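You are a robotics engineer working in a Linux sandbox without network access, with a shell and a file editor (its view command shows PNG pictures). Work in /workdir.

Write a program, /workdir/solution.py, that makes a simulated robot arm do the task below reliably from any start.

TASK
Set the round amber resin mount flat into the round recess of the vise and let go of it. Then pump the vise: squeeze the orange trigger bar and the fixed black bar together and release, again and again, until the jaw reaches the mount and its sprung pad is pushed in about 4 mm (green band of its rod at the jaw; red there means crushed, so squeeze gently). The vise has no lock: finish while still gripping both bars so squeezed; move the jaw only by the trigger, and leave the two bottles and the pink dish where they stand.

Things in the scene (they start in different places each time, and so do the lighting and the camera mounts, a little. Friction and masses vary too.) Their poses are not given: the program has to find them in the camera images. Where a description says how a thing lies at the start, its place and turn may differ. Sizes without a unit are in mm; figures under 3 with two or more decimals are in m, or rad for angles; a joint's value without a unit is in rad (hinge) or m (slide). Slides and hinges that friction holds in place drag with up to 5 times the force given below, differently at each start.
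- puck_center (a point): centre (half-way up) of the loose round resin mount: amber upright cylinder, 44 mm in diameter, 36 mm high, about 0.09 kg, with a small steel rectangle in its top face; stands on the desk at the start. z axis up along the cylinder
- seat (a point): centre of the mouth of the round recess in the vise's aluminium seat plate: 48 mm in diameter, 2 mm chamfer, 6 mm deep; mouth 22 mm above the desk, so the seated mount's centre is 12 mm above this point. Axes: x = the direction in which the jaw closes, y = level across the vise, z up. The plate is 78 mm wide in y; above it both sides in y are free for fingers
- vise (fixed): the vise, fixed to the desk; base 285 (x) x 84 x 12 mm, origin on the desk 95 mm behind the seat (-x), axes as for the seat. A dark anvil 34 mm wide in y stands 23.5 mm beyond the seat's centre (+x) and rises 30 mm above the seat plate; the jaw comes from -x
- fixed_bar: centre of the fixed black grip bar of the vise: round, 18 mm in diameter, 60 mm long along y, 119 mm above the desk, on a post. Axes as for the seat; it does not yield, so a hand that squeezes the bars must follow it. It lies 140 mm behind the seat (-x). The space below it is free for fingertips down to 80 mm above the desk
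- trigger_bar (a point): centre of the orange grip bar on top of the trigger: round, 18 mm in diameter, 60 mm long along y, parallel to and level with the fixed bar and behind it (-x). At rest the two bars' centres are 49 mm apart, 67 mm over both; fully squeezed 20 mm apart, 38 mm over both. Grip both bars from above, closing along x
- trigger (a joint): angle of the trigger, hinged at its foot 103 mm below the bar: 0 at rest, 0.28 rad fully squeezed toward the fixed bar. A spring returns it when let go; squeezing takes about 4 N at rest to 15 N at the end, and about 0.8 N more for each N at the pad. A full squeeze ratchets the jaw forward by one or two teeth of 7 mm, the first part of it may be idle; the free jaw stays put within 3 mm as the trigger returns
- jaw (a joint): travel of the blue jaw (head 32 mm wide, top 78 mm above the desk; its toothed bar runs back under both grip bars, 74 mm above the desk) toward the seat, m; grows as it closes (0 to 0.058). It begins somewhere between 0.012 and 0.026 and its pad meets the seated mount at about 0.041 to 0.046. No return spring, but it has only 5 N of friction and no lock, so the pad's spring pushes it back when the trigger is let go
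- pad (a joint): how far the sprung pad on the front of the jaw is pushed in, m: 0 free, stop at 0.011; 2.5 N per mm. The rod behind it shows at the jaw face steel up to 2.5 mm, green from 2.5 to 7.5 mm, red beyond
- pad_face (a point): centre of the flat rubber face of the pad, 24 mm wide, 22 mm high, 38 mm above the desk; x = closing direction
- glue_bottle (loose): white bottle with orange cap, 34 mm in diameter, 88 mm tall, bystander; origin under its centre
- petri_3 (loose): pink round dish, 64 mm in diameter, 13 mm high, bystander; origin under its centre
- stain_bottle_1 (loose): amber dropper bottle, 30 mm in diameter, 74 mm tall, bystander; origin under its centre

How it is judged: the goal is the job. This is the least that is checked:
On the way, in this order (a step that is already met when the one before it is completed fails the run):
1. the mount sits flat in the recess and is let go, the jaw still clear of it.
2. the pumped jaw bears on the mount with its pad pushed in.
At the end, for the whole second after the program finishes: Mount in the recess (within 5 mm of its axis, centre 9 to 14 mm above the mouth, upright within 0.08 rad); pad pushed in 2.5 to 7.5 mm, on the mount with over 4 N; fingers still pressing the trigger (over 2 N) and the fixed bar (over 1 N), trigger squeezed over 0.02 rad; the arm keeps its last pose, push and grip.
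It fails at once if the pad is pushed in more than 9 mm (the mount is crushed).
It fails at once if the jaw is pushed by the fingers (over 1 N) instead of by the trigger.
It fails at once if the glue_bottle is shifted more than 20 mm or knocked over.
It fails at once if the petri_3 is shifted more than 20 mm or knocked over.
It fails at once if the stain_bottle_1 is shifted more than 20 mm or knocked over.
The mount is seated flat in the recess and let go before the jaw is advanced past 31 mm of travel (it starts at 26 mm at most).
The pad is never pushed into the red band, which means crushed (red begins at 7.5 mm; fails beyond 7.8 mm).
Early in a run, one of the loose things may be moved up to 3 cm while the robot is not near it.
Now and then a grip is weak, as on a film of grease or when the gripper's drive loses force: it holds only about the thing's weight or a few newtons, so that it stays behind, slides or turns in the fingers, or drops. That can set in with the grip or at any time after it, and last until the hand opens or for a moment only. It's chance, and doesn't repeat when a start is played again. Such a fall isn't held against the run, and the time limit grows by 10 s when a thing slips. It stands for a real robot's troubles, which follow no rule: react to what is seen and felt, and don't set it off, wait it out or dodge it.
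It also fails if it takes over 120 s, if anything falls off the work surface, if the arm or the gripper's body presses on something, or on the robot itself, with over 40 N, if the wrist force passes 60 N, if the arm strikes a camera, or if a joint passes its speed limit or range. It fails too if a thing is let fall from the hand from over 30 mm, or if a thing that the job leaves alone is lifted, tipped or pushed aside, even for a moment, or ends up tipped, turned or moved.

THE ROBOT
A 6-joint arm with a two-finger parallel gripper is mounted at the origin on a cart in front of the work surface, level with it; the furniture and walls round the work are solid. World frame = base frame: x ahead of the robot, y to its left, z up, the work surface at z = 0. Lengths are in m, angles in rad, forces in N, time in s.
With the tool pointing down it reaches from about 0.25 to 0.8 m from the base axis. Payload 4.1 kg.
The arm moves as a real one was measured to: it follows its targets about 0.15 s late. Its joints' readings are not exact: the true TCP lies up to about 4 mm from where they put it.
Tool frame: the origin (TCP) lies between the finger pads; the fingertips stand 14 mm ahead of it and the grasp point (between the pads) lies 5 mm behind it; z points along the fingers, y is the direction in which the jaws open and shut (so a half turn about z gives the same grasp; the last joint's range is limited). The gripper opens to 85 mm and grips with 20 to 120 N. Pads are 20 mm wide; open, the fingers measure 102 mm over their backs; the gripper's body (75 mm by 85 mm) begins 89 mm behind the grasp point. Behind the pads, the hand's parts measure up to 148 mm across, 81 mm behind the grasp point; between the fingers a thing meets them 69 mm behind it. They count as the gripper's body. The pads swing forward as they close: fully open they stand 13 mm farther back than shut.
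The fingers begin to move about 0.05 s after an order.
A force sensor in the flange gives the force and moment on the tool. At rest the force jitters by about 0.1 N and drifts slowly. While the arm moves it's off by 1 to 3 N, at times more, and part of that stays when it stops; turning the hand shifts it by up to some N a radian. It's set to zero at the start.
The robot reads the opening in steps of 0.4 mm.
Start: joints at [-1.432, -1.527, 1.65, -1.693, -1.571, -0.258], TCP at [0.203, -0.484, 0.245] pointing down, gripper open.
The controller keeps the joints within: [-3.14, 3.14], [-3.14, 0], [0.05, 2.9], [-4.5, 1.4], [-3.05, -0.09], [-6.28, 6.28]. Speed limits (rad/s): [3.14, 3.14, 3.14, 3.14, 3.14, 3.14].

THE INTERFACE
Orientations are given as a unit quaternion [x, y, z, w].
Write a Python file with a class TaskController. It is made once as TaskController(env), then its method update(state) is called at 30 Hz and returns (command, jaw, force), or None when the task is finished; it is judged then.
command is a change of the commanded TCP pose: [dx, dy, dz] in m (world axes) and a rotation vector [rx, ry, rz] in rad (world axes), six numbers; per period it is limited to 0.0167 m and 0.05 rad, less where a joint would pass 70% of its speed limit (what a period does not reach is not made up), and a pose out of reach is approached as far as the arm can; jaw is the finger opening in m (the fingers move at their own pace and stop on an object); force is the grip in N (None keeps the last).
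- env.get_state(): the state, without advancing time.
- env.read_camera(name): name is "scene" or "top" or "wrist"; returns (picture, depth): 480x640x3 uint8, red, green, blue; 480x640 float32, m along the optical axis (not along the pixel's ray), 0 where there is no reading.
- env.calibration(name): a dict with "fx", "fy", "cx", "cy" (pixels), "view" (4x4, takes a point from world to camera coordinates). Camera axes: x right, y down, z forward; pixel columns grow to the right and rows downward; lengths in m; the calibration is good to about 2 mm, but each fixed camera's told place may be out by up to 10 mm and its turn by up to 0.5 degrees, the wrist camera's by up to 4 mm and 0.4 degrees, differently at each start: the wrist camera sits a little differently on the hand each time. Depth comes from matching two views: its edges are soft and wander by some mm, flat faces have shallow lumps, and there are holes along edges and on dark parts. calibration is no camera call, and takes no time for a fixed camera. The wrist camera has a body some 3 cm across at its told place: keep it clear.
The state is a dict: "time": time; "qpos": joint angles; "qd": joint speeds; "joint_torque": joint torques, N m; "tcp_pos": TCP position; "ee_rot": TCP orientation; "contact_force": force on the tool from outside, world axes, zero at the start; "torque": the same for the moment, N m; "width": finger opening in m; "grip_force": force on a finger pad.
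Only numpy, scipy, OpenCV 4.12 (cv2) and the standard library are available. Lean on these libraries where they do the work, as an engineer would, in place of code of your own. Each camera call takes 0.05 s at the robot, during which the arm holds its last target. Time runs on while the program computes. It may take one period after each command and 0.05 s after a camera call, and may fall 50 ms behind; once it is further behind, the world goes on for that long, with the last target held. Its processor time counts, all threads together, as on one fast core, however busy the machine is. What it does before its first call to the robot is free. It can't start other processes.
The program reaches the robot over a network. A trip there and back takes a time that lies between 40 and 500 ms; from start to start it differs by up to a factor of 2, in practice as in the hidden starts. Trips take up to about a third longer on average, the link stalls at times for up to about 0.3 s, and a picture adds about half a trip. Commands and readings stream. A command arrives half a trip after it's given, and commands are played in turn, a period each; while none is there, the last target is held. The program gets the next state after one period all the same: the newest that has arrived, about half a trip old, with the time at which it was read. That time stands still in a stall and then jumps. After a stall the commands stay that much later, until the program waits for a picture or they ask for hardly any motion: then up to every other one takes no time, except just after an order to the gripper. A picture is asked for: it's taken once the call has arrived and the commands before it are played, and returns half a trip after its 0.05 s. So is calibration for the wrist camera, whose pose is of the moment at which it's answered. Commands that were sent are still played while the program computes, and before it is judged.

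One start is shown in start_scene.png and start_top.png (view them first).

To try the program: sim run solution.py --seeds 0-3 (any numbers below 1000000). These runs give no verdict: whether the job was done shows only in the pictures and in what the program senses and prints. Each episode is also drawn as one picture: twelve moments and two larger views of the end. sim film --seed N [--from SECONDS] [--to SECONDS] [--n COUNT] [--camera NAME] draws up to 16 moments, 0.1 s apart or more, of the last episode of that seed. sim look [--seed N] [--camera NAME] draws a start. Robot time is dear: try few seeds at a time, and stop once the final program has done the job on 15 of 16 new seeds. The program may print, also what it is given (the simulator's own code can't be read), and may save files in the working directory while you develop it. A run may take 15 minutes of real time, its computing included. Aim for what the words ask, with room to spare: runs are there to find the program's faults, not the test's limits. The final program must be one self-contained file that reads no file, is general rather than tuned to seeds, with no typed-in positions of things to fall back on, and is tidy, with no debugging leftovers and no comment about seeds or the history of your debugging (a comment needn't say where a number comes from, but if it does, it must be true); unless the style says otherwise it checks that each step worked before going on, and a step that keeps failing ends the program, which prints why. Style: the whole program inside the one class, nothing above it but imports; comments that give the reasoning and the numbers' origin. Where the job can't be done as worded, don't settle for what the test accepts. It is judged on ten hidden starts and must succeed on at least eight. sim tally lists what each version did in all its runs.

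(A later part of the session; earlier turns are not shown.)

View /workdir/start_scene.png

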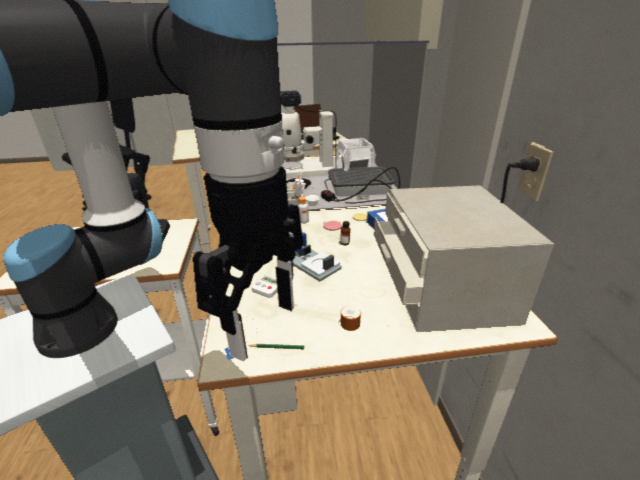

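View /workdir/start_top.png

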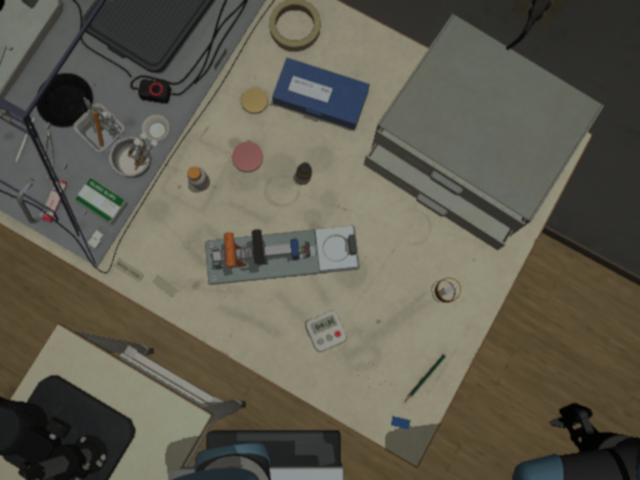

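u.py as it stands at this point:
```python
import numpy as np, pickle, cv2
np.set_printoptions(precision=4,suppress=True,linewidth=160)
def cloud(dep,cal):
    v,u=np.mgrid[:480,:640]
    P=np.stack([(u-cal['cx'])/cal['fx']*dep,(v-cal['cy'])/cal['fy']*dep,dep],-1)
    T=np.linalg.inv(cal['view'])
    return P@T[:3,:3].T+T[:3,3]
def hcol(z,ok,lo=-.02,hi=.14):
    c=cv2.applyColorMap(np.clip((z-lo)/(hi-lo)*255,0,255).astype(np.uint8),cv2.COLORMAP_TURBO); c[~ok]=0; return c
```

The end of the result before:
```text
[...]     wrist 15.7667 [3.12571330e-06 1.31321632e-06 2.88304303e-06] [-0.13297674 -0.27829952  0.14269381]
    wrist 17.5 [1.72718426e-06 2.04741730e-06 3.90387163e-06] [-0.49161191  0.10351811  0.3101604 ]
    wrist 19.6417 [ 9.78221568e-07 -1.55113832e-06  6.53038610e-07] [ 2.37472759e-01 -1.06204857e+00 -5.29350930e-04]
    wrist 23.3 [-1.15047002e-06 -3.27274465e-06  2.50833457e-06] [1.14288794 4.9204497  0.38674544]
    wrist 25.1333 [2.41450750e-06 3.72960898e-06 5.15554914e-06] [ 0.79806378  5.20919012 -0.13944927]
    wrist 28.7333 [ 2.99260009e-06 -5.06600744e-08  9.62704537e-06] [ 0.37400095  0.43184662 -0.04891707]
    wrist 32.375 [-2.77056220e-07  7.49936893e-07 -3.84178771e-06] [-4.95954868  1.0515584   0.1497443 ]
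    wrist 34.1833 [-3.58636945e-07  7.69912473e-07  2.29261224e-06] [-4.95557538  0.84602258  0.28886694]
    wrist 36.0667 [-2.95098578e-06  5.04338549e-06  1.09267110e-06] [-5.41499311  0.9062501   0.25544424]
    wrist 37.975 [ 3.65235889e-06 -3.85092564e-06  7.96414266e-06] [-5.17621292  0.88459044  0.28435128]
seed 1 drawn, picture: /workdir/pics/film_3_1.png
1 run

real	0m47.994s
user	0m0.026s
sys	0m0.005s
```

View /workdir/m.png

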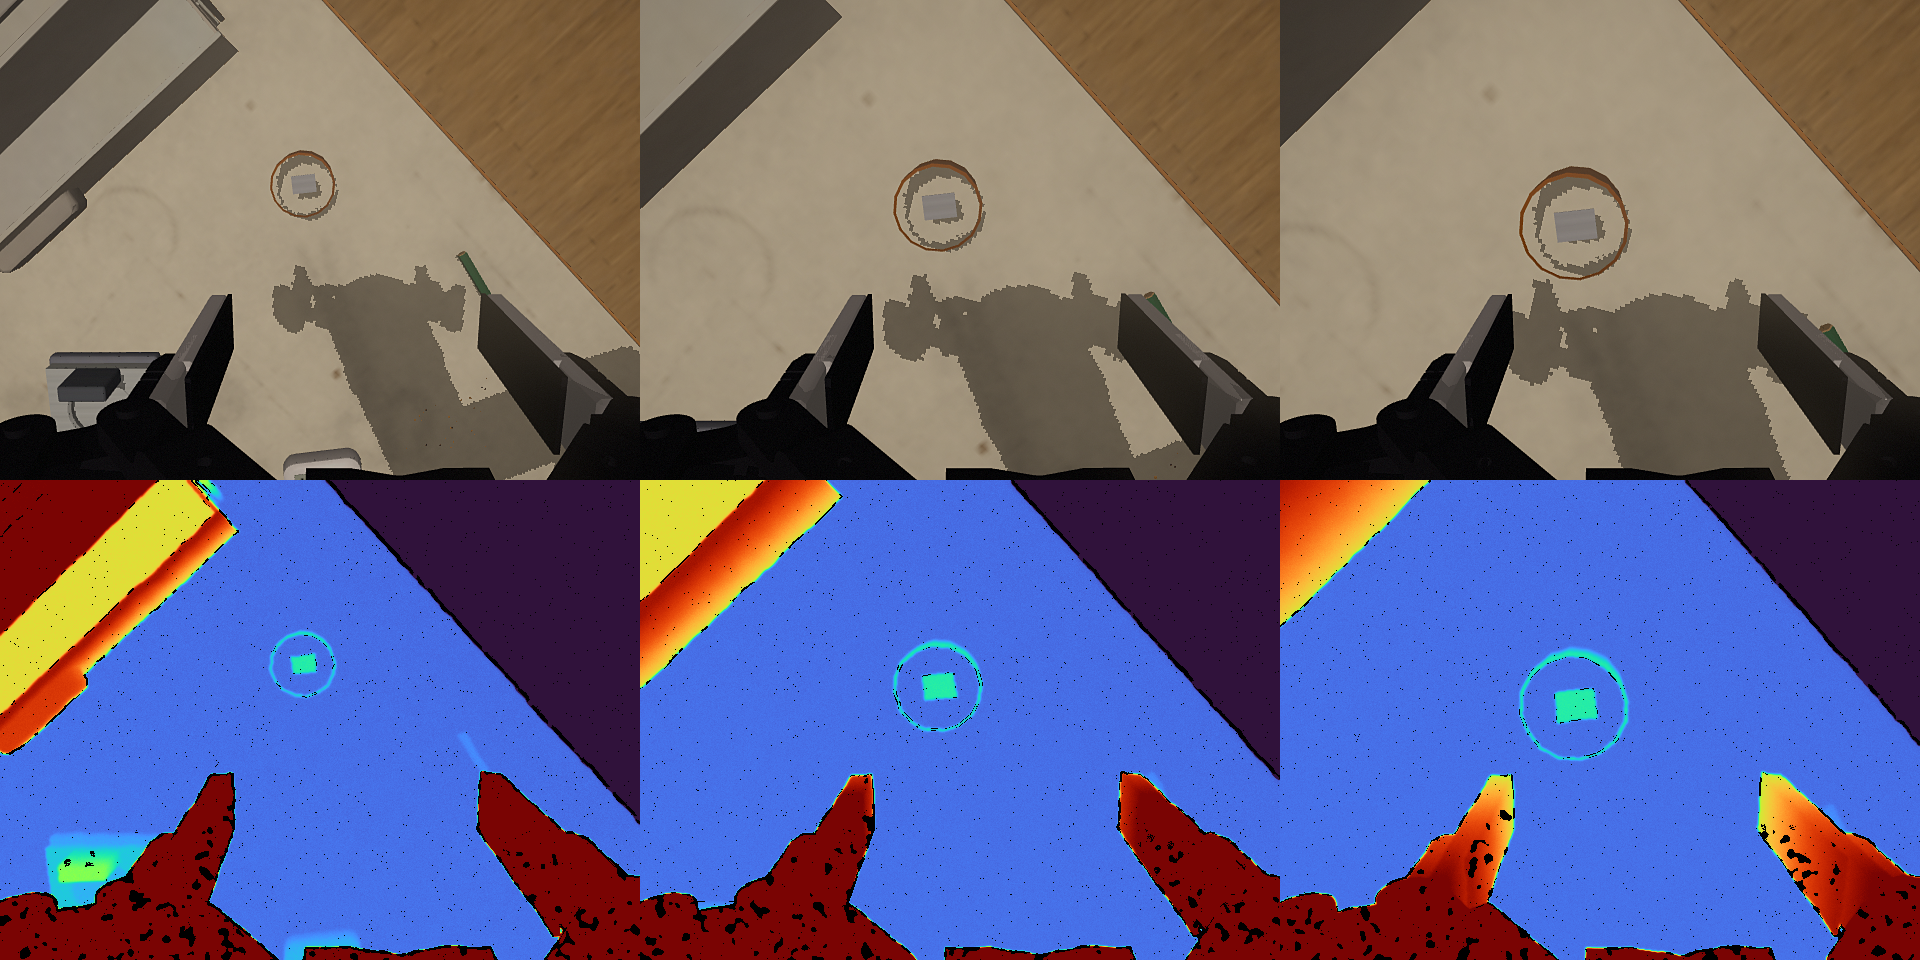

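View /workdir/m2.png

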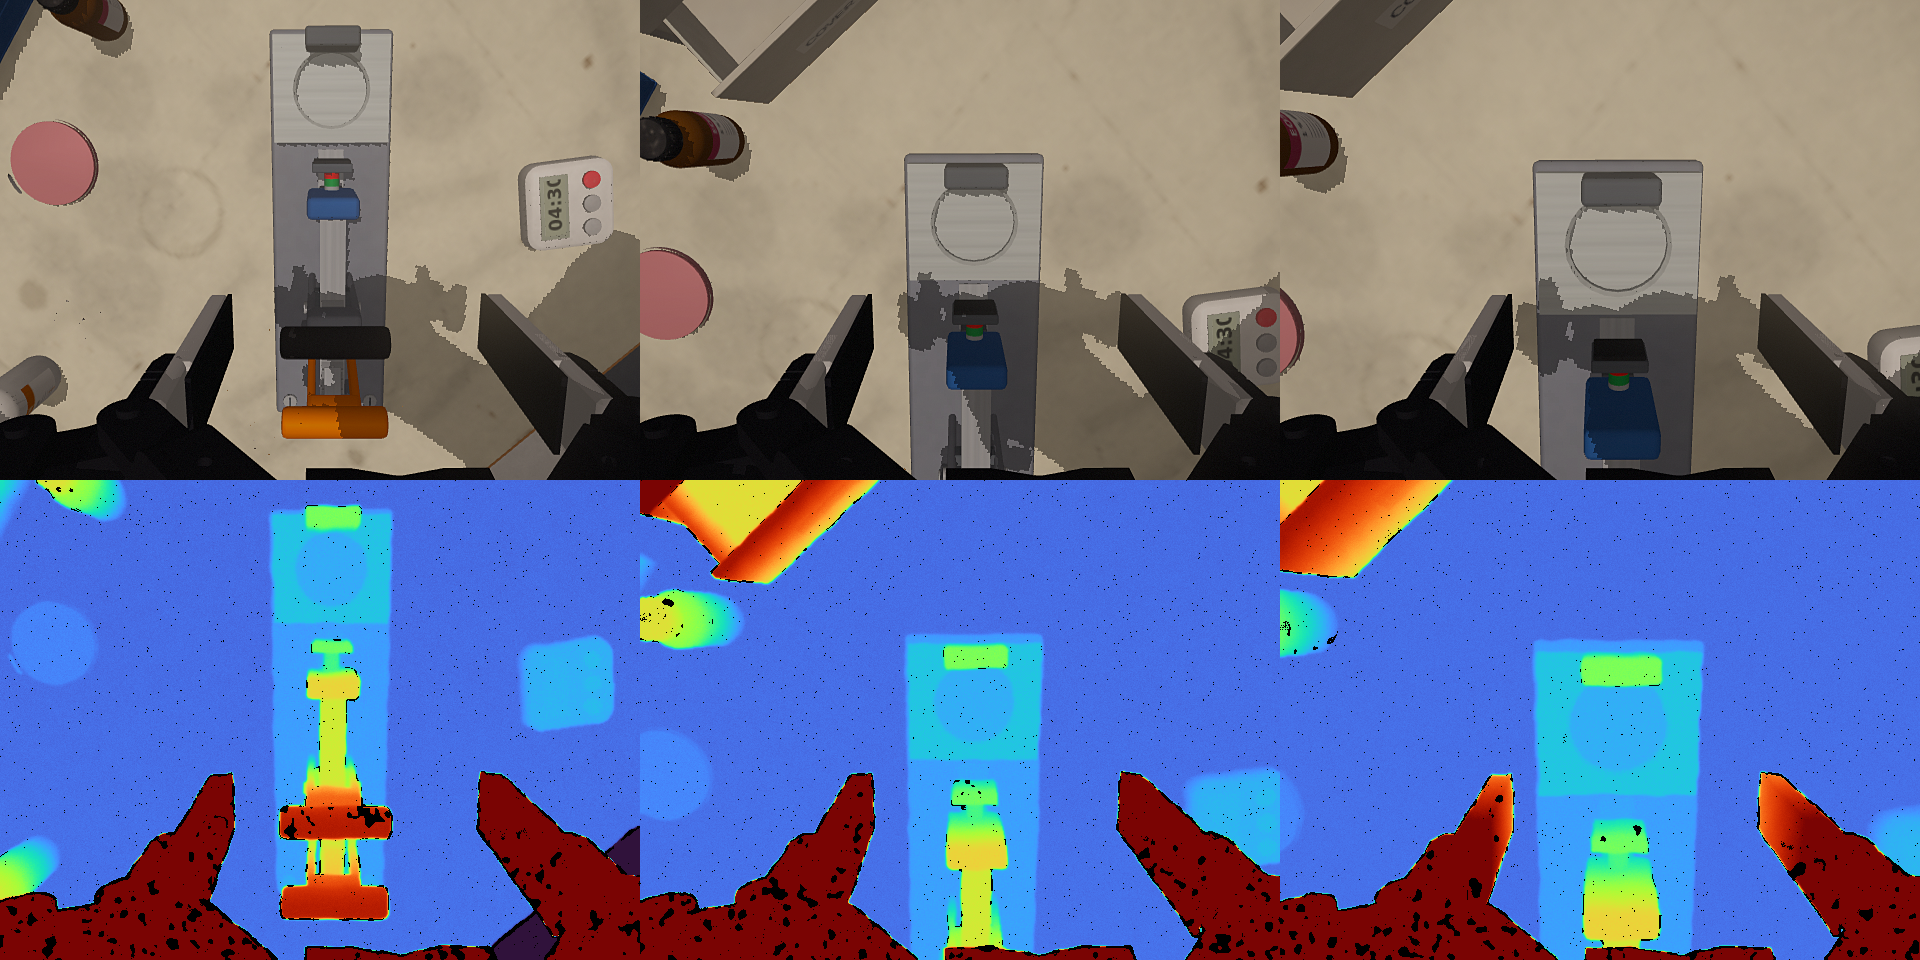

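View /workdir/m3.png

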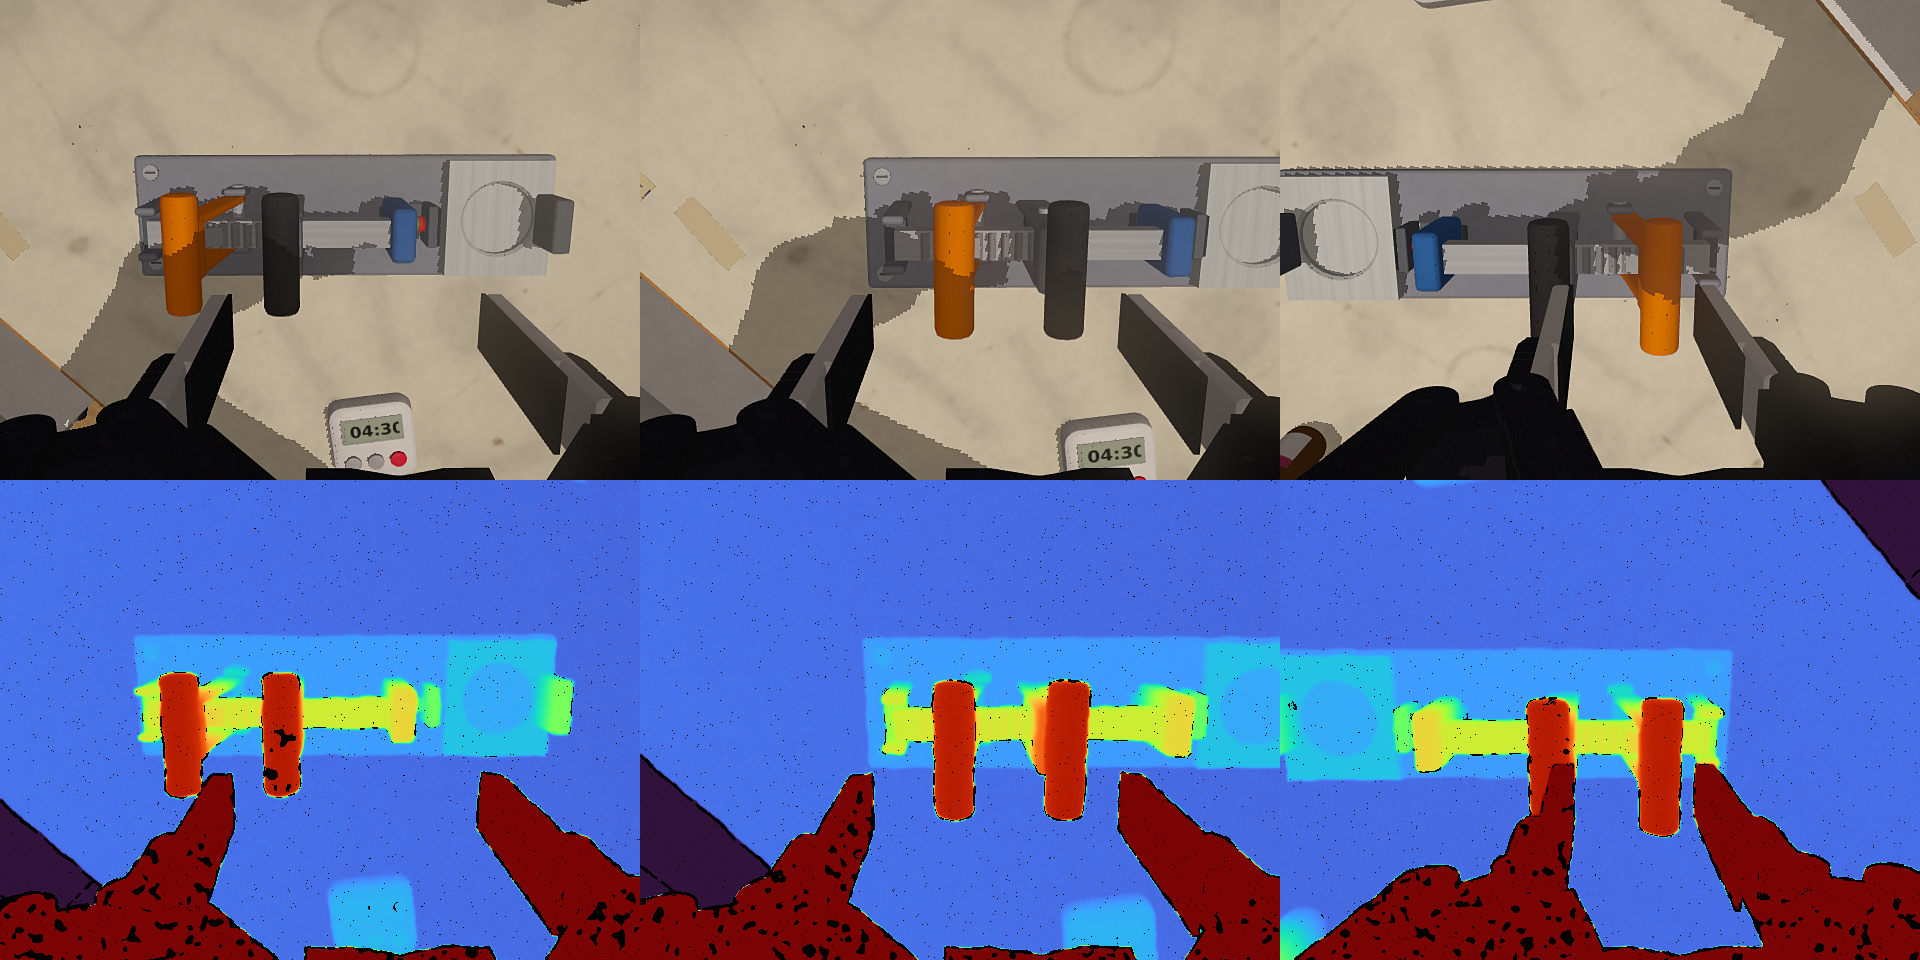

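```bash
cd /workdir; cat > a1.py <<'E'
from u import *
from scipy.spatial.transform import Rotation as R
S,L=pickle.load(open('d/g1.pkl','rb'))
yaw=-np.pi/2+.28
for k in (5,6,7,8,9,10,12):
    c,(im,dep),cal,st=S[k]; P=cloud(dep,cal); ok=dep>0
    m=ok&(abs(P[...,2])<.008)
    for i in range(3):
        A=np.c_[P[m][:,:2]-st['tcp_pos'][:2],np.ones(m.sum())]; co=np.linalg.lstsq(A,P[m][:,2],rcond=None)[0]
        h=P[...,2]-(P[...,:2]-st['tcp_pos'][:2])@co[:2]-co[2]; m=ok&(abs(h)<.002)
    c0=np.array([.574,-.15])
    for i in range(4):
        r=np.linalg.norm(P[...,:2]-c0,axis=-1); mm=ok&(r<.03)&(h>.013)&(h<.019); c0=P[mm][:,:2].mean(0)
    print(k,co,h[m].std().round(5),c0,np.median(h[mm]),np.median(h[ok&(r>.028)&(r<.034)]))
    if k==5:
        Rz=R.from_euler('z',yaw).as_matrix(); Q=(P-np.r_[c0,0])@Rz; Q[...,2]=h; Q5=Q[ok]; C5=im[ok]
sc=5000
o=np.full((1300,1600,3),255,np.uint8)
for Qx,C in [(Q5,C5)]:
    m=(abs(Qx[:,1])<.05)&(Qx[:,0]>-.26)&(Qx[:,0]<.055)
    for q,c in zip(Qx[m],C[m]):
        cv2.circle(o,(int((q[0]+.26)*sc),int(260-q[1]*sc)),2,c[::-1].tolist(),-1)
        if abs(q[1])<.008: cv2.circle(o,(int((q[0]+.26)*sc),int(1250-q[2]*sc)),1,c[::-1].tolist(),-1)
for x in range(-260,60,20): cv2.line(o,((x+260)*5,520),((x+260)*5,1300),(200,200,200)); cv2.putText(o,str(x),((x+260)*5,1290),0,.5,(0,0,0))
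for z in range(0,140,20): cv2.line(o,(0,1250-z*5),(1600,1250-z*5),(200,200,200))
cv2.imwrite('m.png',o)
z=lambda k,x0,y0,w,h,f: cv2.resize(S[k][1][0][y0:y0+h,x0:x0+w,::-1],None,fx=f,fy=f,interpolation=cv2.INTER_NEAREST)
cv2.imwrite('m2.png',np.vstack([np.hstack([z(5,285,135,100,100,6),z(9,365,180,100,100,6),z(10,480,190,100,100,6)]),np.hstack([z(3,160,280,100,100,6),z(3,460,280,100,100,6),z(3,225,150,150,150,4)])]))
for i,(st,p,j) in enumerate(L[-92:]): print(round(st['time'],3),j,round(st['width'],4),st['grip_force'],end=' | ')
print()
for i,(st,p,j) in enumerate(L[:90:3]): print(i*3,round(st['time'],3),p,st['tcp_pos'],st['contact_force'])
E
python3 a1.py
```

View /workdir/m.png

View /workdir/m2.png

```text
5 [-0.0014  0.0046  0.0009] 0.00077 [ 0.5816 -0.1562] 0.016024207688894187 0.02227891568447865
6 [-0.001   0.0049  0.0011] 0.00073 [ 0.5805 -0.1547] 0.01608436951132332 0.0526359349434399
7 [-0.001   0.005   0.0012] 0.00069 [ 0.5805 -0.1545] 0.01606623300763853 0.051311879708200364
8 [-0.0011  0.0049  0.0011] 0.00075 [ 0.5807 -0.1545] 0.016013936565142394 0.2964495959125275
9 [-0.0042  0.0049  0.0009] 0.00075 [ 0.5782 -0.1562] 0.016046859707507487 0.0223178593279299
10 [-0.0045  0.0045  0.0008] 0.00073 [ 0.5775 -0.1538] 0.016057640083168366 0.02202439206706192
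12 [-0.0024  0.0016  0.0008] 0.00073 [ 0.5823 -0.1609] 0.01605902579610799 0.021983148318328653
31.475 0.085 0.0849 0.0 | 31.508 0.085 0.0849 0.0 | 31.542 0.06 0.0849 0.0 | 32.4 0.06 0.0849 0.0 | 32.408 0.06 0.0849 0.0 | 32.442 0.06 0.0849 0.0 | 32.475 0.06 0.0849 0.0 | 32.5 0.06 0.0849 0.0 | 32.517 0.06 0.0849 0.0 | 32.55 0.06 0.0849 0.0 | 32.583 0.06 0.0849 0.0 | 32.608 0.06 0.0849 0.0 | 32.642 0.06 0.0849 0.0 | 32.675 0.06 0.0849 0.0 | 32.783 0.06 0.0804 0.0 | 32.817 0.06 0.0753 0.0 | 32.842 0.06 0.0716 0.0 | 32.875 0.06 0.0668 0.0 | 32.908 0.06 0.0616 0.0 | 32.933 0.06 0.0601 0.0 | 32.967 0.06 0.0601 0.0 | 33.0 0.06 0.0601 0.0 | 33.042 0.06 0.0601 0.0 | 33.075 0.06 0.0601 0.0 | 33.108 0.06 0.0601 0.0 | 33.15 0.06 0.0601 0.0 | 33.183 0.06 0.0601 0.0 | 33.217 0.06 0.0601 0.0 | 33.242 0.06 0.0601 0.0 | 33.275 0.06 0.0601 0.0 | 33.308 0.06 0.0601 0.0 | 33.342 0.06 0.0601 0.0 | 33.375 0.044 0.0601 0.0 | 34.217 0.044 0.0601 0.0 | 34.25 0.044 0.0601 0.0 | 34.317 0.044 0.0601 0.0 | 34.35 0.044 0.0601 0.0 | 34.383 0.044 0.0601 0.0 | 34.4 0.044 0.0601 0.0 | 34.433 0.044 0.0601 0.0 | 34.467 0.044 0.0601 0.0 | 34.5 0.044 0.0601 0.0 | 34.533 0.044 0.0601 0.0 | 34.567 0.044 0.0601 0.0 | 34.625 0.044 0.0528 0.0 | 34.658 0.044 0.048 0.0 | 34.692 0.044 0.0443 0.0 | 34.692 0.044 0.0443 0.0 | 34.725 0.044 0.0439 0.0 | 34.758 0.044 0.0439 0.0 | 34.792 0.044 0.0439 0.0 | 34.825 0.044 0.0439 0.0 | 34.858 0.044 0.0439 0.0 | 34.892 0.044 0.0439 0.0 | 34.908 0.044 0.0439 0.0 | 34.942 0.044 0.0439 0.0 | 34.975 0.044 0.0439 0.0 | 35.008 0.044 0.0439 0.0 | 35.075 0.044 0.0439 0.0 | 35.108 0.044 0.0439 0.0 | 35.15 0.044 0.0439 0.0 | 35.183 0.044 0.0439 0.0 | 35.217 0.0 0.0439 0.0 | 36.1 0.0 0.0439 0.0 | 36.133 0.0 0.0439 0.0 | 36.2 0.0 0.0439 0.0 | 36.233 0.0 0.0439 0.0 | 36.267 0.0 0.0439 0.0 | 36.3 0.0 0.0439 0.0 | 36.333 0.0 0.0439 0.0 | 36.367 0.0 0.0439 0.0 | 36.392 0.0 0.0439 0.0 | 36.425 0.0 0.0439 0.0 | 36.458 0.0 0.0439 0.0 | 36.5 0.0 0.0391 0.0 | 36.533 0.0 0.0343 0.0 | 36.567 0.0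 0.0295 0.0 | 36.583 0.0 0.0269 0.0 | 36.617 0.0 0.0218 0.0 | 36.65 0.0 0.017 0.0 | 36.683 0.0 0.0118 0.0 | 36.725 0.0 0.0055 0.0 | 36.758 0.0 0.0011 0.0 | 36.8 0.0 0.0 0.0 | 36.833 0.0 0.0 0.0 | 36.867 0.0 0.0 0.0 | 36.892 0.0 0.0 0.0 | 36.925 0.0 0.0 0.0 | 36.958 0.0 0.0 0.0 | 36.992 0.0 0.0 0.0 | 36.992 0.0 0.0 0.0 | 37.025 0.0 0.0 0.0 | 
0 0.0 [ 0.2029 -0.4842  0.2452] [ 0.2029 -0.4842  0.2452] [0. 0. 0.]
3 0.725 [ 0.2034 -0.4839  0.2451] [ 0.2029 -0.4842  0.2452] [-0.0254 -0.0778 -0.3501]
6 0.792 [ 0.2056 -0.4827  0.2449] [ 0.2029 -0.4842  0.2452] [-0.0653  0.1892 -0.0086]
9 0.917 [ 0.2102 -0.4801  0.2444] [ 0.2029 -0.4842  0.2452] [ 0.0313 -0.1524  0.1005]
12 1.008 [ 0.2177 -0.4759  0.2436] [ 0.2029 -0.4842  0.2452] [-0.1135 -0.0699  0.0311]
15 1.142 [ 0.2283 -0.47    0.2426] [ 0.2032 -0.484   0.2451] [-0.2661  0.0211 -0.2734]
18 1.167 [ 0.242  -0.4624  0.2412] [ 0.2034 -0.4839  0.2451] [-0.2669  0.1672 -0.1446]
21 1.35 [ 0.2583 -0.4532  0.2395] [ 0.2074 -0.4817  0.2447] [-0.2133 -0.3251  0.6259]
24 1.425 [ 0.277  -0.4428  0.2376] [ 0.2105 -0.48    0.2444] [ 0.8491  0.6901 -0.2307]
27 1.542 [ 0.2973 -0.4315  0.2355] [ 0.2179 -0.4759  0.2436] [0.1518 0.4546 0.4736]
30 1.592 [ 0.3186 -0.4196  0.2333] [ 0.2225 -0.4734  0.2431] [-1.0232  1.6559 -1.1958]
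33 1.75 [ 0.3402 -0.4075  0.2311] [ 0.2422 -0.4624  0.2411] [-1.1327  0.3136 -0.766 ]
36 1.85 [ 0.3612 -0.3958  0.229 ] [ 0.2584 -0.4535  0.2395] [0.4258 0.8863 2.6096]
39 1.925 [ 0.3811 -0.3847  0.2269] [ 0.2719 -0.446   0.2381] [1.0544 0.4455 0.9432]
42 2.05 [ 0.399  -0.3747  0.2251] [ 0.2967 -0.4322  0.2356] [-0.2008  0.2927  0.1104]
45 2.133 [ 0.4145 -0.366   0.2235] [ 0.3142 -0.4225  0.2338] [-2.2401  2.3949 -0.6424]
48 2.242 [ 0.4271 -0.3589  0.2222] [ 0.3373 -0.4097  0.2315] [ 2.1225  1.6716 -0.7493]
51 2.317 [ 0.4367 -0.3536  0.2212] [ 0.353  -0.4008  0.2299] [1.0638 0.8136 0.7599]
54 2.425 [ 0.4432 -0.35    0.2206] [ 0.3747 -0.3887  0.2276] [-0.3462 -0.5227  0.2868]
57 2.508 [ 0.4469 -0.3479  0.2202] [ 0.3901 -0.38    0.226 ] [-0.625   1.9782  0.5046]
60 2.6 [ 0.4485 -0.347   0.22  ] [ 0.4054 -0.3714  0.2245] [-0.5965  1.4126  0.1632]
63 2.742 [ 0.4487 -0.3469  0.22  ] [ 0.4245 -0.3606  0.2225] [-0.412  -0.4303  1.3012]
66 2.817 [ 0.4487 -0.3469  0.22  ] [ 0.4322 -0.3562  0.2217] [-0.4229 -0.0908  0.8784]
69 2.917 [ 0.4487 -0.3469  0.22  ] [ 0.4399 -0.3518  0.2209] [-0.799  -0.2457 -0.593 ]
72 3.017 [ 0.4487 -0.3469  0.22  ] [ 0.4448 -0.3491  0.2204] [0.1999 0.2767 0.1528]
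75 3.142 [ 0.4487 -0.3469  0.22  ] [ 0.4477 -0.3474  0.2201] [-0.0187  0.8255 -0.0224]
78 3.25 [ 0.4487 -0.3469  0.22  ] [ 0.4485 -0.347   0.22  ] [ 0.3765  0.6189 -0.3632]
81 4.133 [ 0.4487 -0.3469  0.218 ] [ 0.4487 -0.3469  0.22  ] [-0.3133  0.4439 -0.1896]
84 4.233 [ 0.4487 -0.3469  0.2071] [ 0.4487 -0.3469  0.22  ] [-0.2908  0.2225  0.2098]
87 4.342 [ 0.4487 -0.3469  0.1867] [ 0.4487 -0.3469  0.22  ] [-0.2769  0.4839 -0.1745]
```

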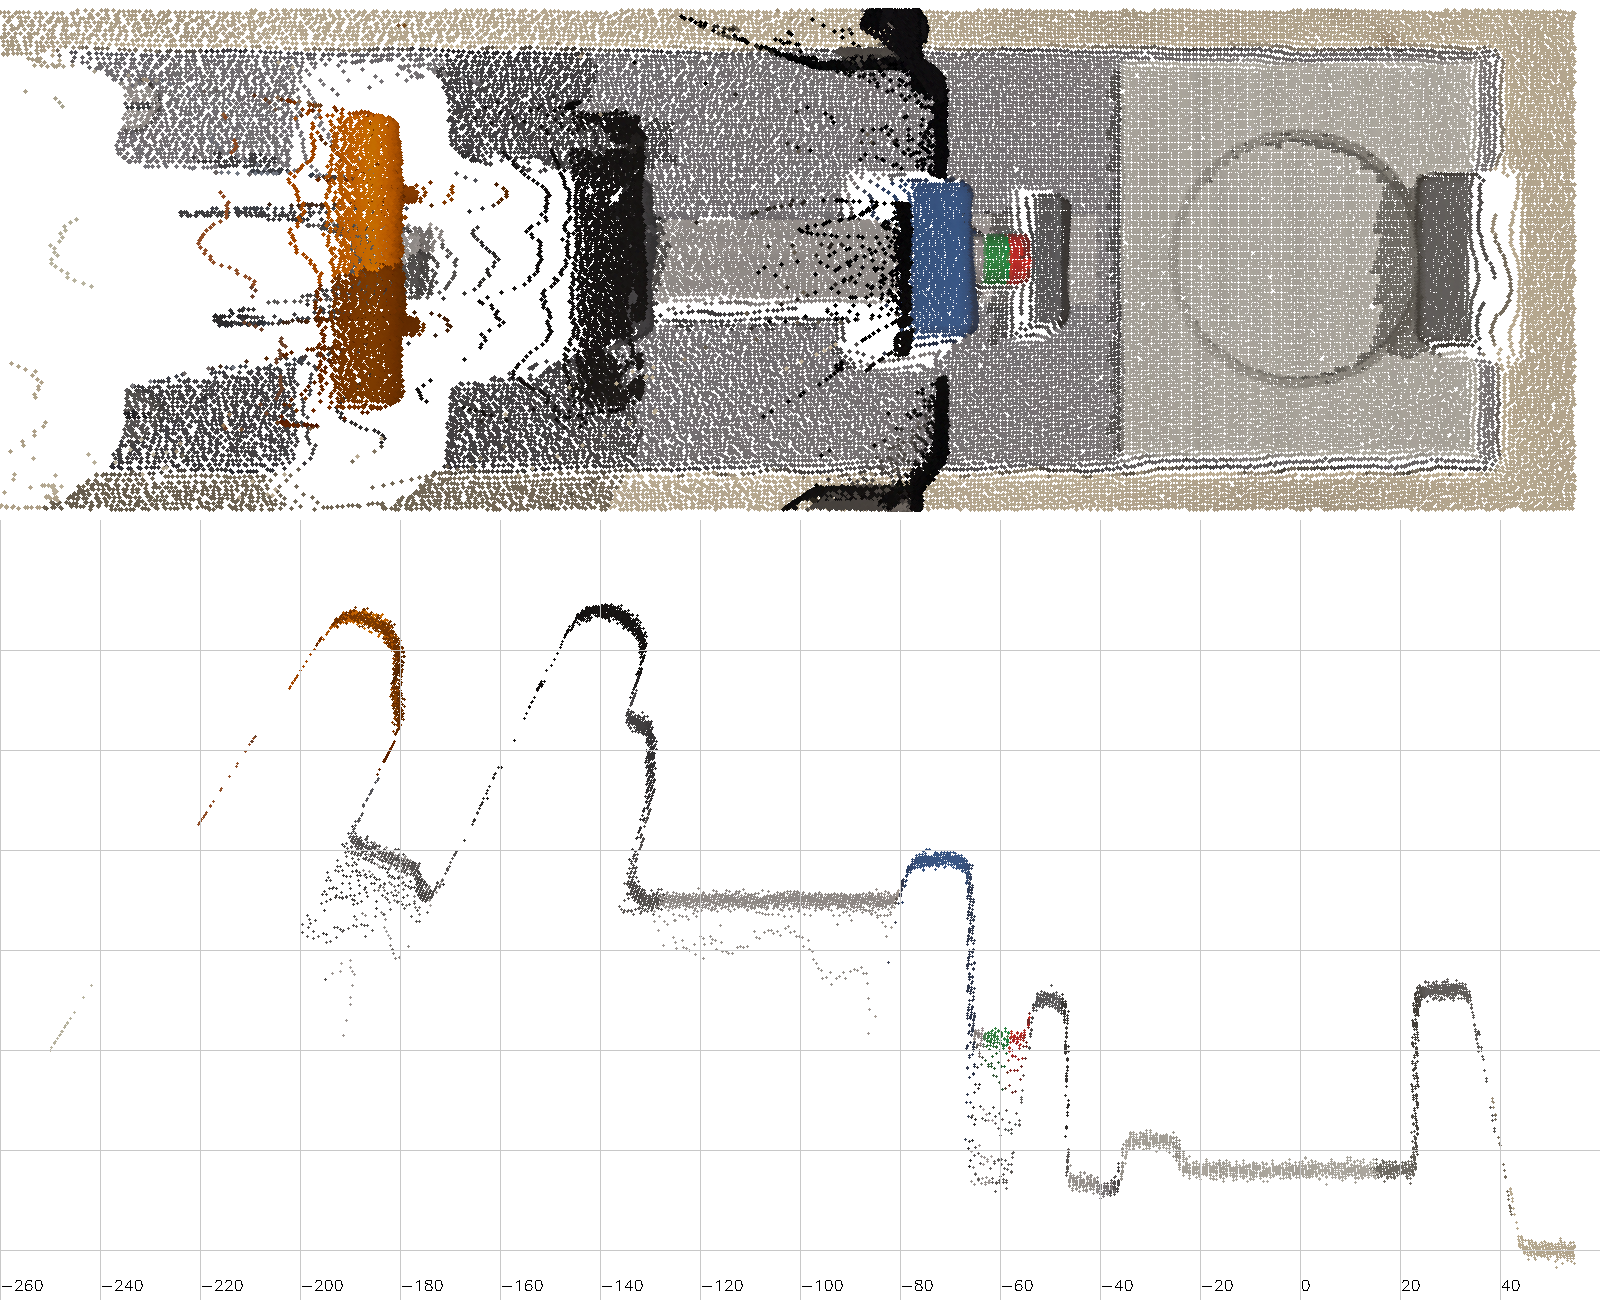

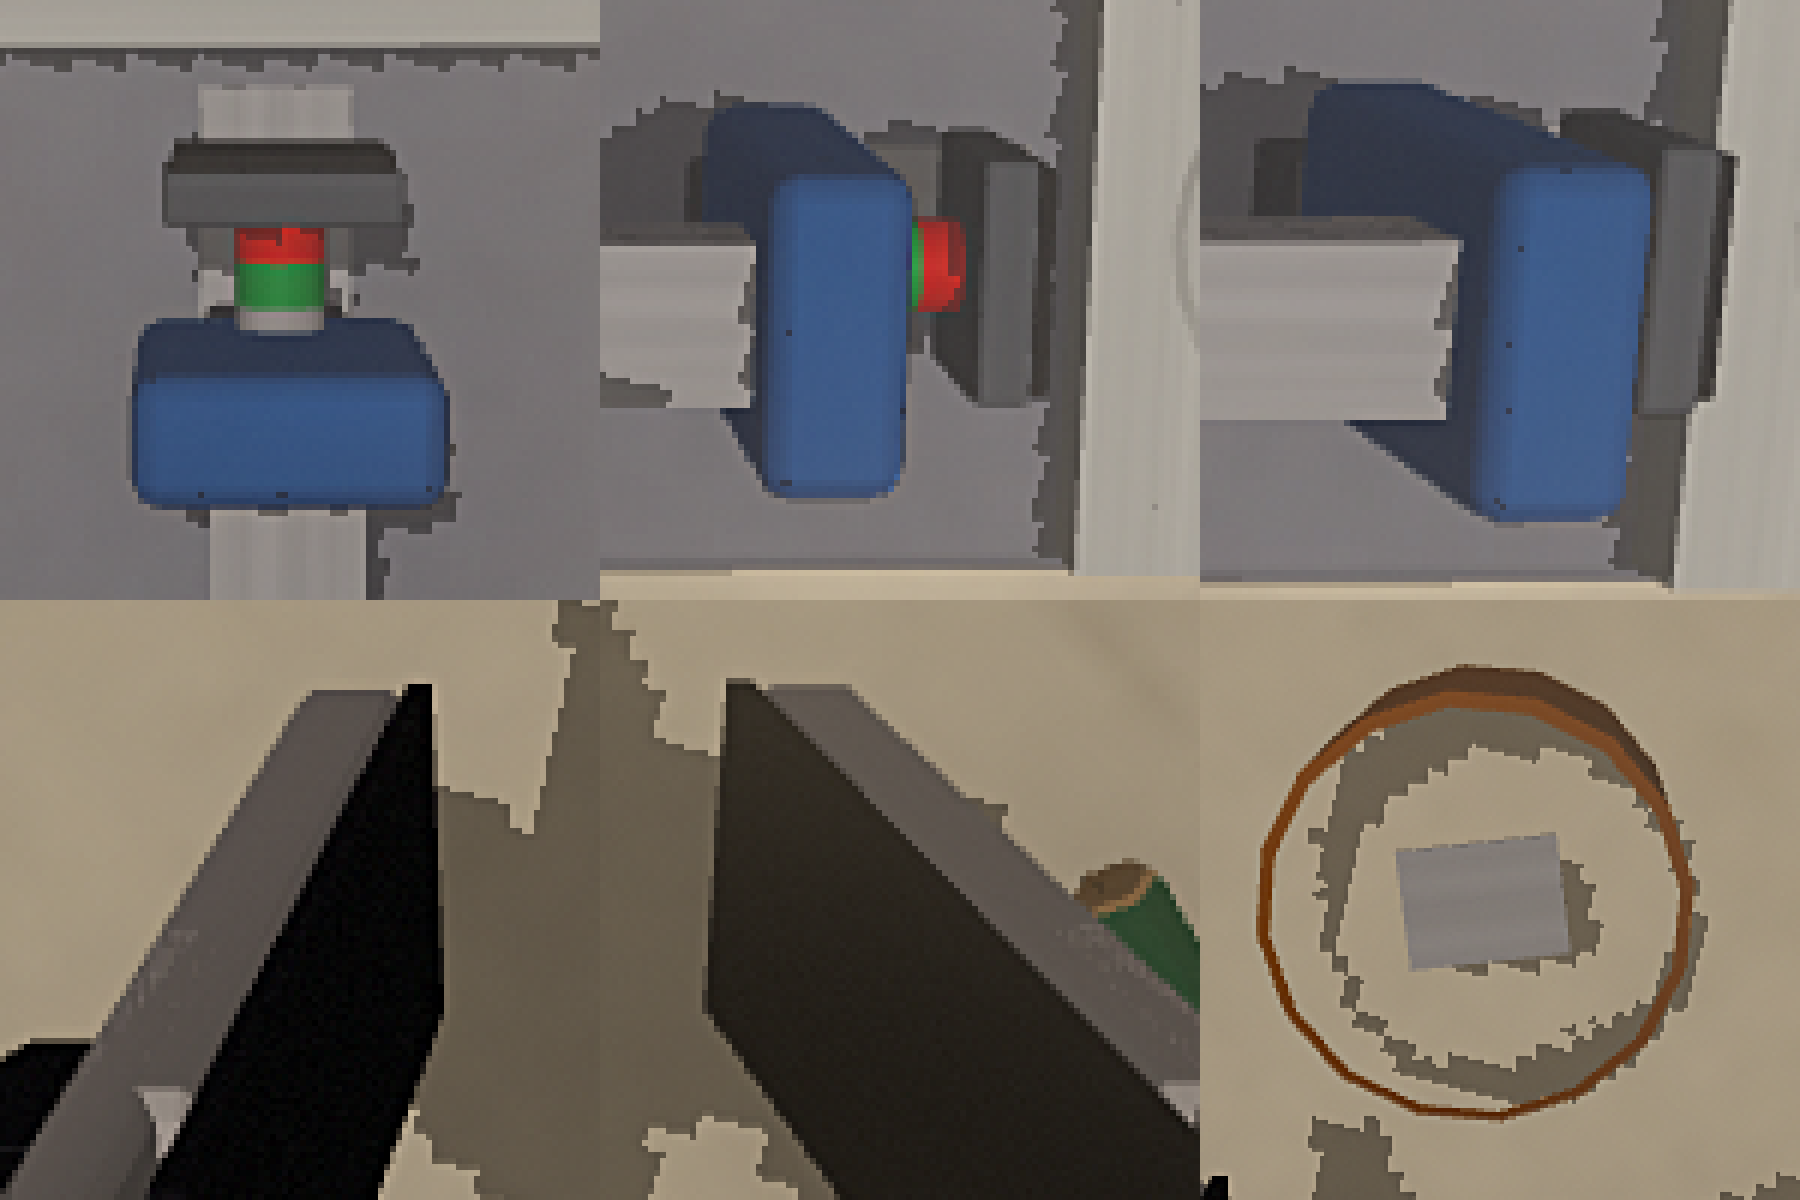

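```bash
cd /workdir; cat > per.py <<'E'
from types import SimpleNamespace

import cv2
import numpy as np
from scipy import ndimage
from scipy.optimize import least_squares
from scipy.spatial.transform import Rotation


class TaskController:
    MOUNT_RADIUS, MOUNT_HEIGHT = 0.022, 0.036
    PLATE_Z, FLOOR_Z, RECESS_RADIUS = 0.022, 0.016, 0.024
    ANVIL_X, FIXED_X, TRIGGER_X = 0.0235, -0.140, -0.189
    BAR_Z, BAR_RADIUS, JAW_Z = 0.119, 0.009, 0.078
#PER
    # ---------------------------------------------------------------- seeing

    def make_view(self, rgb, depth, lens, pose):
        """Give each pixel a world ray and point, levelled on the desk.

        The desk is known to be z = 0, so fitting it takes the tilt and the height out of a
        camera's calibration error. Only a sideways shift is left.
        """
        rows, cols = np.indices(depth.shape, dtype=np.float32)
        rays = np.dstack([(cols - lens["cx"]) / lens["fx"], (rows - lens["cy"]) / lens["fy"],
                          np.ones_like(rows)])
        depth = np.where(depth > 0, depth, np.nan)[..., None]
        turn, eye = pose[:3, :3], pose[:3, 3]
        sample = (rays[::6, ::6] * depth[::6, ::6]).reshape(-1, 3) @ turn.T
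        plane = np.array([0.0, 0.0, -eye[2]])
        for band in (0.03, 0.012, 0.006, 0.004, 0.003):
            desk = sample[abs(sample[:, 2] - sample[:, :2] @ plane[:2] - plane[2]) < band]
            if len(desk) < 100:
                raise RuntimeError("a camera does not see the desk")
            plane = self.fit_plane(desk)
        turn = Rotation.from_rotvec([-plane[1], plane[0], 0]).as_matrix() @ turn
        eye = np.array([eye[0], eye[1], -plane[2]])
        rays = rays @ turn.T
        points = eye + rays * depth
        return SimpleNamespace(eye=eye, rays=rays, xy=points[..., :2], z=points[..., 2],
                               area=np.nan_to_num(depth[..., 0] / lens["fx"]) ** 2,
                               focal=lens["fx"], hsv=cv2.cvtColor(rgb, cv2.COLOR_RGB2HSV))

    @staticmethod
    def fit_plane(points):
        """(a, b, c) of z = a x + b y + c."""
        design = np.c_[points[:, :2], np.ones(len(points))]
        return np.linalg.lstsq(design, points[:, 2], rcond=None)[0]

    @staticmethod
    def at_height(view, pixels, z):
        """Where the pixels' rays cross height z: colour edges are sharp, depth edges are not."""
        rays = view.rays[pixels]
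        return view.eye[:2] + rays[:, :2] * ((z - view.eye[2]) / rays[:, 2:])

    @staticmethod
    def coloured(view, name):
        """Mask by hue and saturation, which outlast changes of light. Amber counts as orange."""
        low, high = {"orange": ((3, 125, 25), (21, 255, 255)),
                     "blue": ((98, 85, 25), (125, 255, 255))}[name]
        return cv2.inRange(view.hsv, low, high) > 0

    @staticmethod
    def blobs(view, mask, least, most, thin=1):
        """Pixels of each patch of least..most mm^2, largest first; lines under `thin` px go."""
        mask = cv2.morphologyEx(mask.astype(np.uint8), cv2.MORPH_OPEN, np.ones((thin, thin)))
        _, labels = cv2.connectedComponents(mask)
        areas = np.bincount(labels.ravel(), view.area.ravel()) * 1e6
        patches = ndimage.value_indices(labels, ignore_value=0)
        return [patches[k] for k in np.argsort(-areas) if k and least < areas[k] < most]

    def jaw_tops(self, view):
        """Blue patches that could be the jaw's top, 32 x 14 mm."""
        mask = self.coloured(view, "blue") & (abs(view.z - self.JAW_Z) < 0.012)
        return self.blobs(view, mask, 120, 1200)

    def trigger_bars(self, view):
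        """Orange patches that could be the 60 x 18 mm bar; the glue's cap (88 mm) is too low."""
        mask = self.coloured(view, "orange") & (abs(view.z - self.BAR_Z) < 0.018)
        return self.blobs(view, mask, 400, 2200)

    def find_vise(self, view):
        """Rough seat and heading from the line trigger -> jaw, or None."""
        for bar in self.trigger_bars(view):
            trigger = self.at_height(view, bar, self.BAR_Z).mean(0)
            for top in self.jaw_tops(view):
                span = self.at_height(view, top, self.JAW_Z).mean(0) - trigger
                length = np.linalg.norm(span)
                if 0.09 < length < 0.16:  # covers the jaw's whole travel
                    return trigger - self.TRIGGER_X * span / length, np.arctan2(span[1], span[0])
        return None

    def find_seat(self, view):
        """Centre of the recess, from a circle through its wall at half depth, or None."""
        z = cv2.medianBlur(np.nan_to_num(view.z).astype(np.float32), 5)
        for floor in self.blobs(view, abs(z - self.FLOOR_Z) < 0.002, 1100, 2200, thin=7):
            guess = self.at_height(view, floor, self.FLOOR_Z).mean(0)
            if np.linalg.norm(guess - self.seat) > 0.04:
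                continue
            half = (self.FLOOR_Z + self.PLATE_Z) / 2
            wall = self.at_height(view, abs(z - half) < 0.0012, half) - guess
            wall = wall[abs(np.linalg.norm(wall, axis=1) - self.RECESS_RADIUS) < 0.004]
            wall = wall[wall @ self.axes[0] < 0.015]  # the anvil blurs the rest
            if len(wall) > 40:
                fit = least_squares(
                    lambda c: np.linalg.norm(wall - c, axis=1) - self.RECESS_RADIUS,
                    np.zeros(2), loss="soft_l1", f_scale=0.0005)
                return guess + fit.x
        return None

    def mount_guesses(self, view):
        """Places of amber patches of the mount's size in the side-on scene picture, best first."""
        mask = self.coloured(view, "orange") & (view.z > 0.006) & (view.z < 0.06)
        tall = view.xy[(view.z > 0.062) & (view.z < 0.13)]
        guesses = []
        for patch in self.blobs(view, mask, 250, 3000):
            place = np.median(view.xy[patch], axis=0)
            away = place - view.eye[:2]
            place = place + 0.8 * self.MOUNT_RADIUS * away / np.linalg.norm(away)
            # The amber bottle and the trigger's legs go on upwards; the mount does not.
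            above = np.sum(np.linalg.norm(tall - place, axis=1) < 0.025)
            if above < 10 and 0.25 < np.linalg.norm(place) < 0.8:
                guesses.append(place)
        return guesses

    def find_mount(self, view):
        """The standing or held mount in a wrist picture (xy, top, slope), or None.

        The cameras see through the resin's top face, so height and slope come from the steel
        rectangle (about 16 x 12 mm in the pictures) and the axis from the amber outline.
        """
        amber = np.nonzero(self.coloured(view, "orange"))
        raised = cv2.medianBlur(((view.z > 0.027) & (view.z < 0.14)).astype(np.uint8), 5)
        for steel in self.blobs(view, raised, 80, 330, thin=7):
            face = np.c_[view.xy[steel], view.z[steel]]
            middle = np.nanmedian(face, axis=0)
            face = face[np.linalg.norm(face - middle, axis=1) < 0.005]
            if len(face) < 30:
                continue
            top = np.median(face[:, 2])
            # The outline is widest between the chamfers, 1 mm in from either end.
            upper = self.at_height(view, amber, top - 0.001) - middle[:2]
            lower = self.at_height(view, amber, top - self.MOUNT_HEIGHT + 0.001) - middle[:2]
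            own = self.segment_distance(np.zeros(2), upper, lower) < self.MOUNT_RADIUS + 0.004
            rim = upper[abs(np.linalg.norm(upper, axis=1) - self.MOUNT_RADIUS) < 0.004]
            sectors = np.histogram(np.arctan2(rim[:, 1], rim[:, 0]), 24, (-np.pi, np.pi))[0]
            if np.count_nonzero(sectors) < 14:
                continue
            upper, lower = upper[own], lower[own]
            hull = cv2.convexHull((upper * 1000).astype(np.float32), returnPoints=False).ravel()
            fit = least_squares(
                lambda c: self.segment_distance(c, upper[hull], lower[hull]) - self.MOUNT_RADIUS,
                np.zeros(2), loss="cauchy", f_scale=0.0005)
            return SimpleNamespace(xy=middle[:2] + fit.x, top=top, slope=self.fit_plane(face)[:2])
        return None

    @staticmethod
    def segment_distance(point, start, end):
        """Distance from point(s) to segment(s)."""
        along = end - start
        share = np.sum((point - start) * along, -1) / (np.sum(along * along, -1) + 1e-12)
        return np.linalg.norm(start + np.clip(share, 0, 1)[..., None] * along - point, axis=-1)

    def outline(self, view, colour, patch, z):
        """Vise coordinates, at height z, of the outline of the coloured part that holds a patch."""
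        _, labels = cv2.connectedComponents(self.coloured(view, colour).astype(np.uint8))
        part = labels == np.bincount(labels[patch]).argmax()
        part = ndimage.binary_fill_holes(part).astype(np.uint8)
        # The gradient keeps the pixels on both sides of the edge, so their mean is the edge.
        edge = cv2.morphologyEx(part, cv2.MORPH_GRADIENT, np.ones((3, 3)))
        return (self.at_height(view, edge > 0, z) - self.seat) @ self.axes.T

    def find_jaw(self, view):
        """Vise x of the jaw's face, or None.

        Only the top edge away from the camera is an outline at a known height: that of the
        start of its rounding, 2 mm under the top.
        """
        for top in self.jaw_tops(view):
            x, y = self.axes @ (self.at_height(view, top, self.JAW_Z).mean(0) - self.seat)
            if not (-0.11 < x < -0.02 and abs(y) < 0.02):
                continue
            side = np.sign(x - (view.eye[:2] - self.seat) @ self.axes[0])
            edge = self.outline(view, "blue", top, self.JAW_Z - 0.002)
            edge = edge[(abs(edge[:, 1] - y) < 0.011)
                        & (abs(edge[:, 0] - x - side * self.JAW_THICKNESS / 2) < 0.005), 0]
            if len(edge) > 20 and edge.std() < 0.001:
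                return edge.mean() + (self.JAW_THICKNESS if side < 0 else 0.0)
        return None

    def find_trigger(self, view):
        """Vise x and y of the trigger bar's centre, or None."""
        for bar in self.trigger_bars(view):
            x, y = self.axes @ (self.at_height(view, bar, self.BAR_Z).mean(0) - self.seat)
            # Outside the bar's outline the orange legs show, but only along part of its length.
            edge = self.outline(view, "orange", bar, self.BAR_Z)
            edge = edge[abs(edge[:, 1] - y) < 0.026, 0]
            sides = [edge[abs(edge - x - s * self.BAR_RADIUS) < 0.003] for s in (-1, 1)]
            if min(map(len, sides)) > 20 and np.hypot(x - self.TRIGGER_X, y) < 0.025:
                return np.array([np.mean([np.median(s) for s in sides]), y])
        return None
E
cat > a2.py <<'E'
from u import *
import glob,time
from per import *
S,L=pickle.load(open('d/g1.pkl','rb'))
t=TaskController()
for f in sorted(glob.glob('d/s*'))[::-1]:
    D=pickle.load(open(f,'rb'))
    V={c:t.make_view(*D[c][0],D[c][1],np.linalg.inv(D[c][1]['view'])) for c in ('top','scene')}
    print(t.find_vise(V['top']),t.mount_guesses(V['scene']),V['top'].eye,V['scene'].eye)
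t.seat,yaw=t.find_vise(V['top']); t.axes=np.array([[np.cos(yaw),np.sin(yaw)],[-np.sin(yaw),np.cos(yaw)]])
t.seat=np.array([.581,-.156])
for k in range(1,16):
    c,(im,dep),cal,st=S[k]; t0=time.process_time(); v=t.make_view(im,dep,cal,np.linalg.inv(cal['view'])); t1=time.process_time()
    s=t.find_seat(v)
    print(k,None if s is None else t.axes@(s-t.seat),t.find_mount(v),t.find_jaw(v),t.find_trigger(v),round(t1-t0,3),round(time.process_time()-t1,3))
    if k in (5,9):
      for z in (.076,.049,.043):
        xs=np.arange(-.085,.03,.0001); P=np.c_[s+xs[:,None]*t.axes[0],np.full(len(xs),z)]
        r=v.rays.reshape(-1,3); xy=v.eye[:2]+r[:,:2]*((z-v.eye[2])/r[:,2:]); q=(xy-s)@t.axes.T; m=(abs(q[:,1])<.003)&(q[:,0]>-.085)&(q[:,0]<.03)
        g=np.sqrt(sum(cv2.Sobel(im.astype(float),-1,*d,ksize=1)**2 for d in ((0,1),(1,0))).sum(-1)).ravel()[m]; x=q[m,0]
        w=np.exp(-((xs[:,None]-x)/.0005)**2); pr=(w*g).sum(1)/w.sum(1)
        from scipy.signal import find_peaks
        print('   ',z,[(round(float(xs[i]*1e3),1),int(pr[i])) for i in find_peaks(pr,height=20)[0]])
E
python3 a2.py
```

```text
(array([ 0.6155, -0.1364]), np.float64(-1.8142862749722872)) [array([ 0.4524, -0.2358])] [ 0.3076 -0.1238  1.4069] [ 0.0705 -0.7823  0.5621]
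(array([ 0.5692, -0.1616]), np.float64(-1.316279751134543)) [array([ 0.4549, -0.3666])] [ 0.3179 -0.1144  1.3814] [ 0.0944 -0.7657  0.5528]
1 None namespace(xy=array([ 0.4798, -0.3661]), top=np.float64(0.03634252212614608), slope=array([ 0.0035, -0.0196])) None None 0.011 0.042
2 None namespace(xy=array([ 0.4793, -0.3654]), top=np.float64(0.03629969092908081), slope=array([-0.018 ,  0.0151])) None None 0.016 0.038
3 None namespace(xy=array([ 0.4794, -0.3659]), top=np.float64(0.03630192254166195), slope=array([-0.0083, -0.005 ])) None None 0.011 0.035
4 None namespace(xy=array([ 0.4792, -0.3659]), top=np.float64(0.03635308440811044), slope=array([-0.0036, -0.0151])) None None 0.011 0.041
Traceback (most recent call last):
  File "/workdir/a2.py", line 15, in <module>
    print(k,None if s is None else t.axes@(s-t.seat),t.find_mount(v),t.find_jaw(v),t.find_trigger(v),round(t1-t0,3),round(time.process_time()-t1,3))
                                                                     ~~~~~~~~~~^^^
  File "/workdir/per.py", line 186, in find_jaw
    & (abs(edge[:, 0] - x - side * self.JAW_THICKNESS / 2) < 0.005), 0]
                                   ^^^^^^^^^^^^^^^^^^
AttributeError: 'TaskController' object has no attribute 'JAW_THICKNESS'
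```

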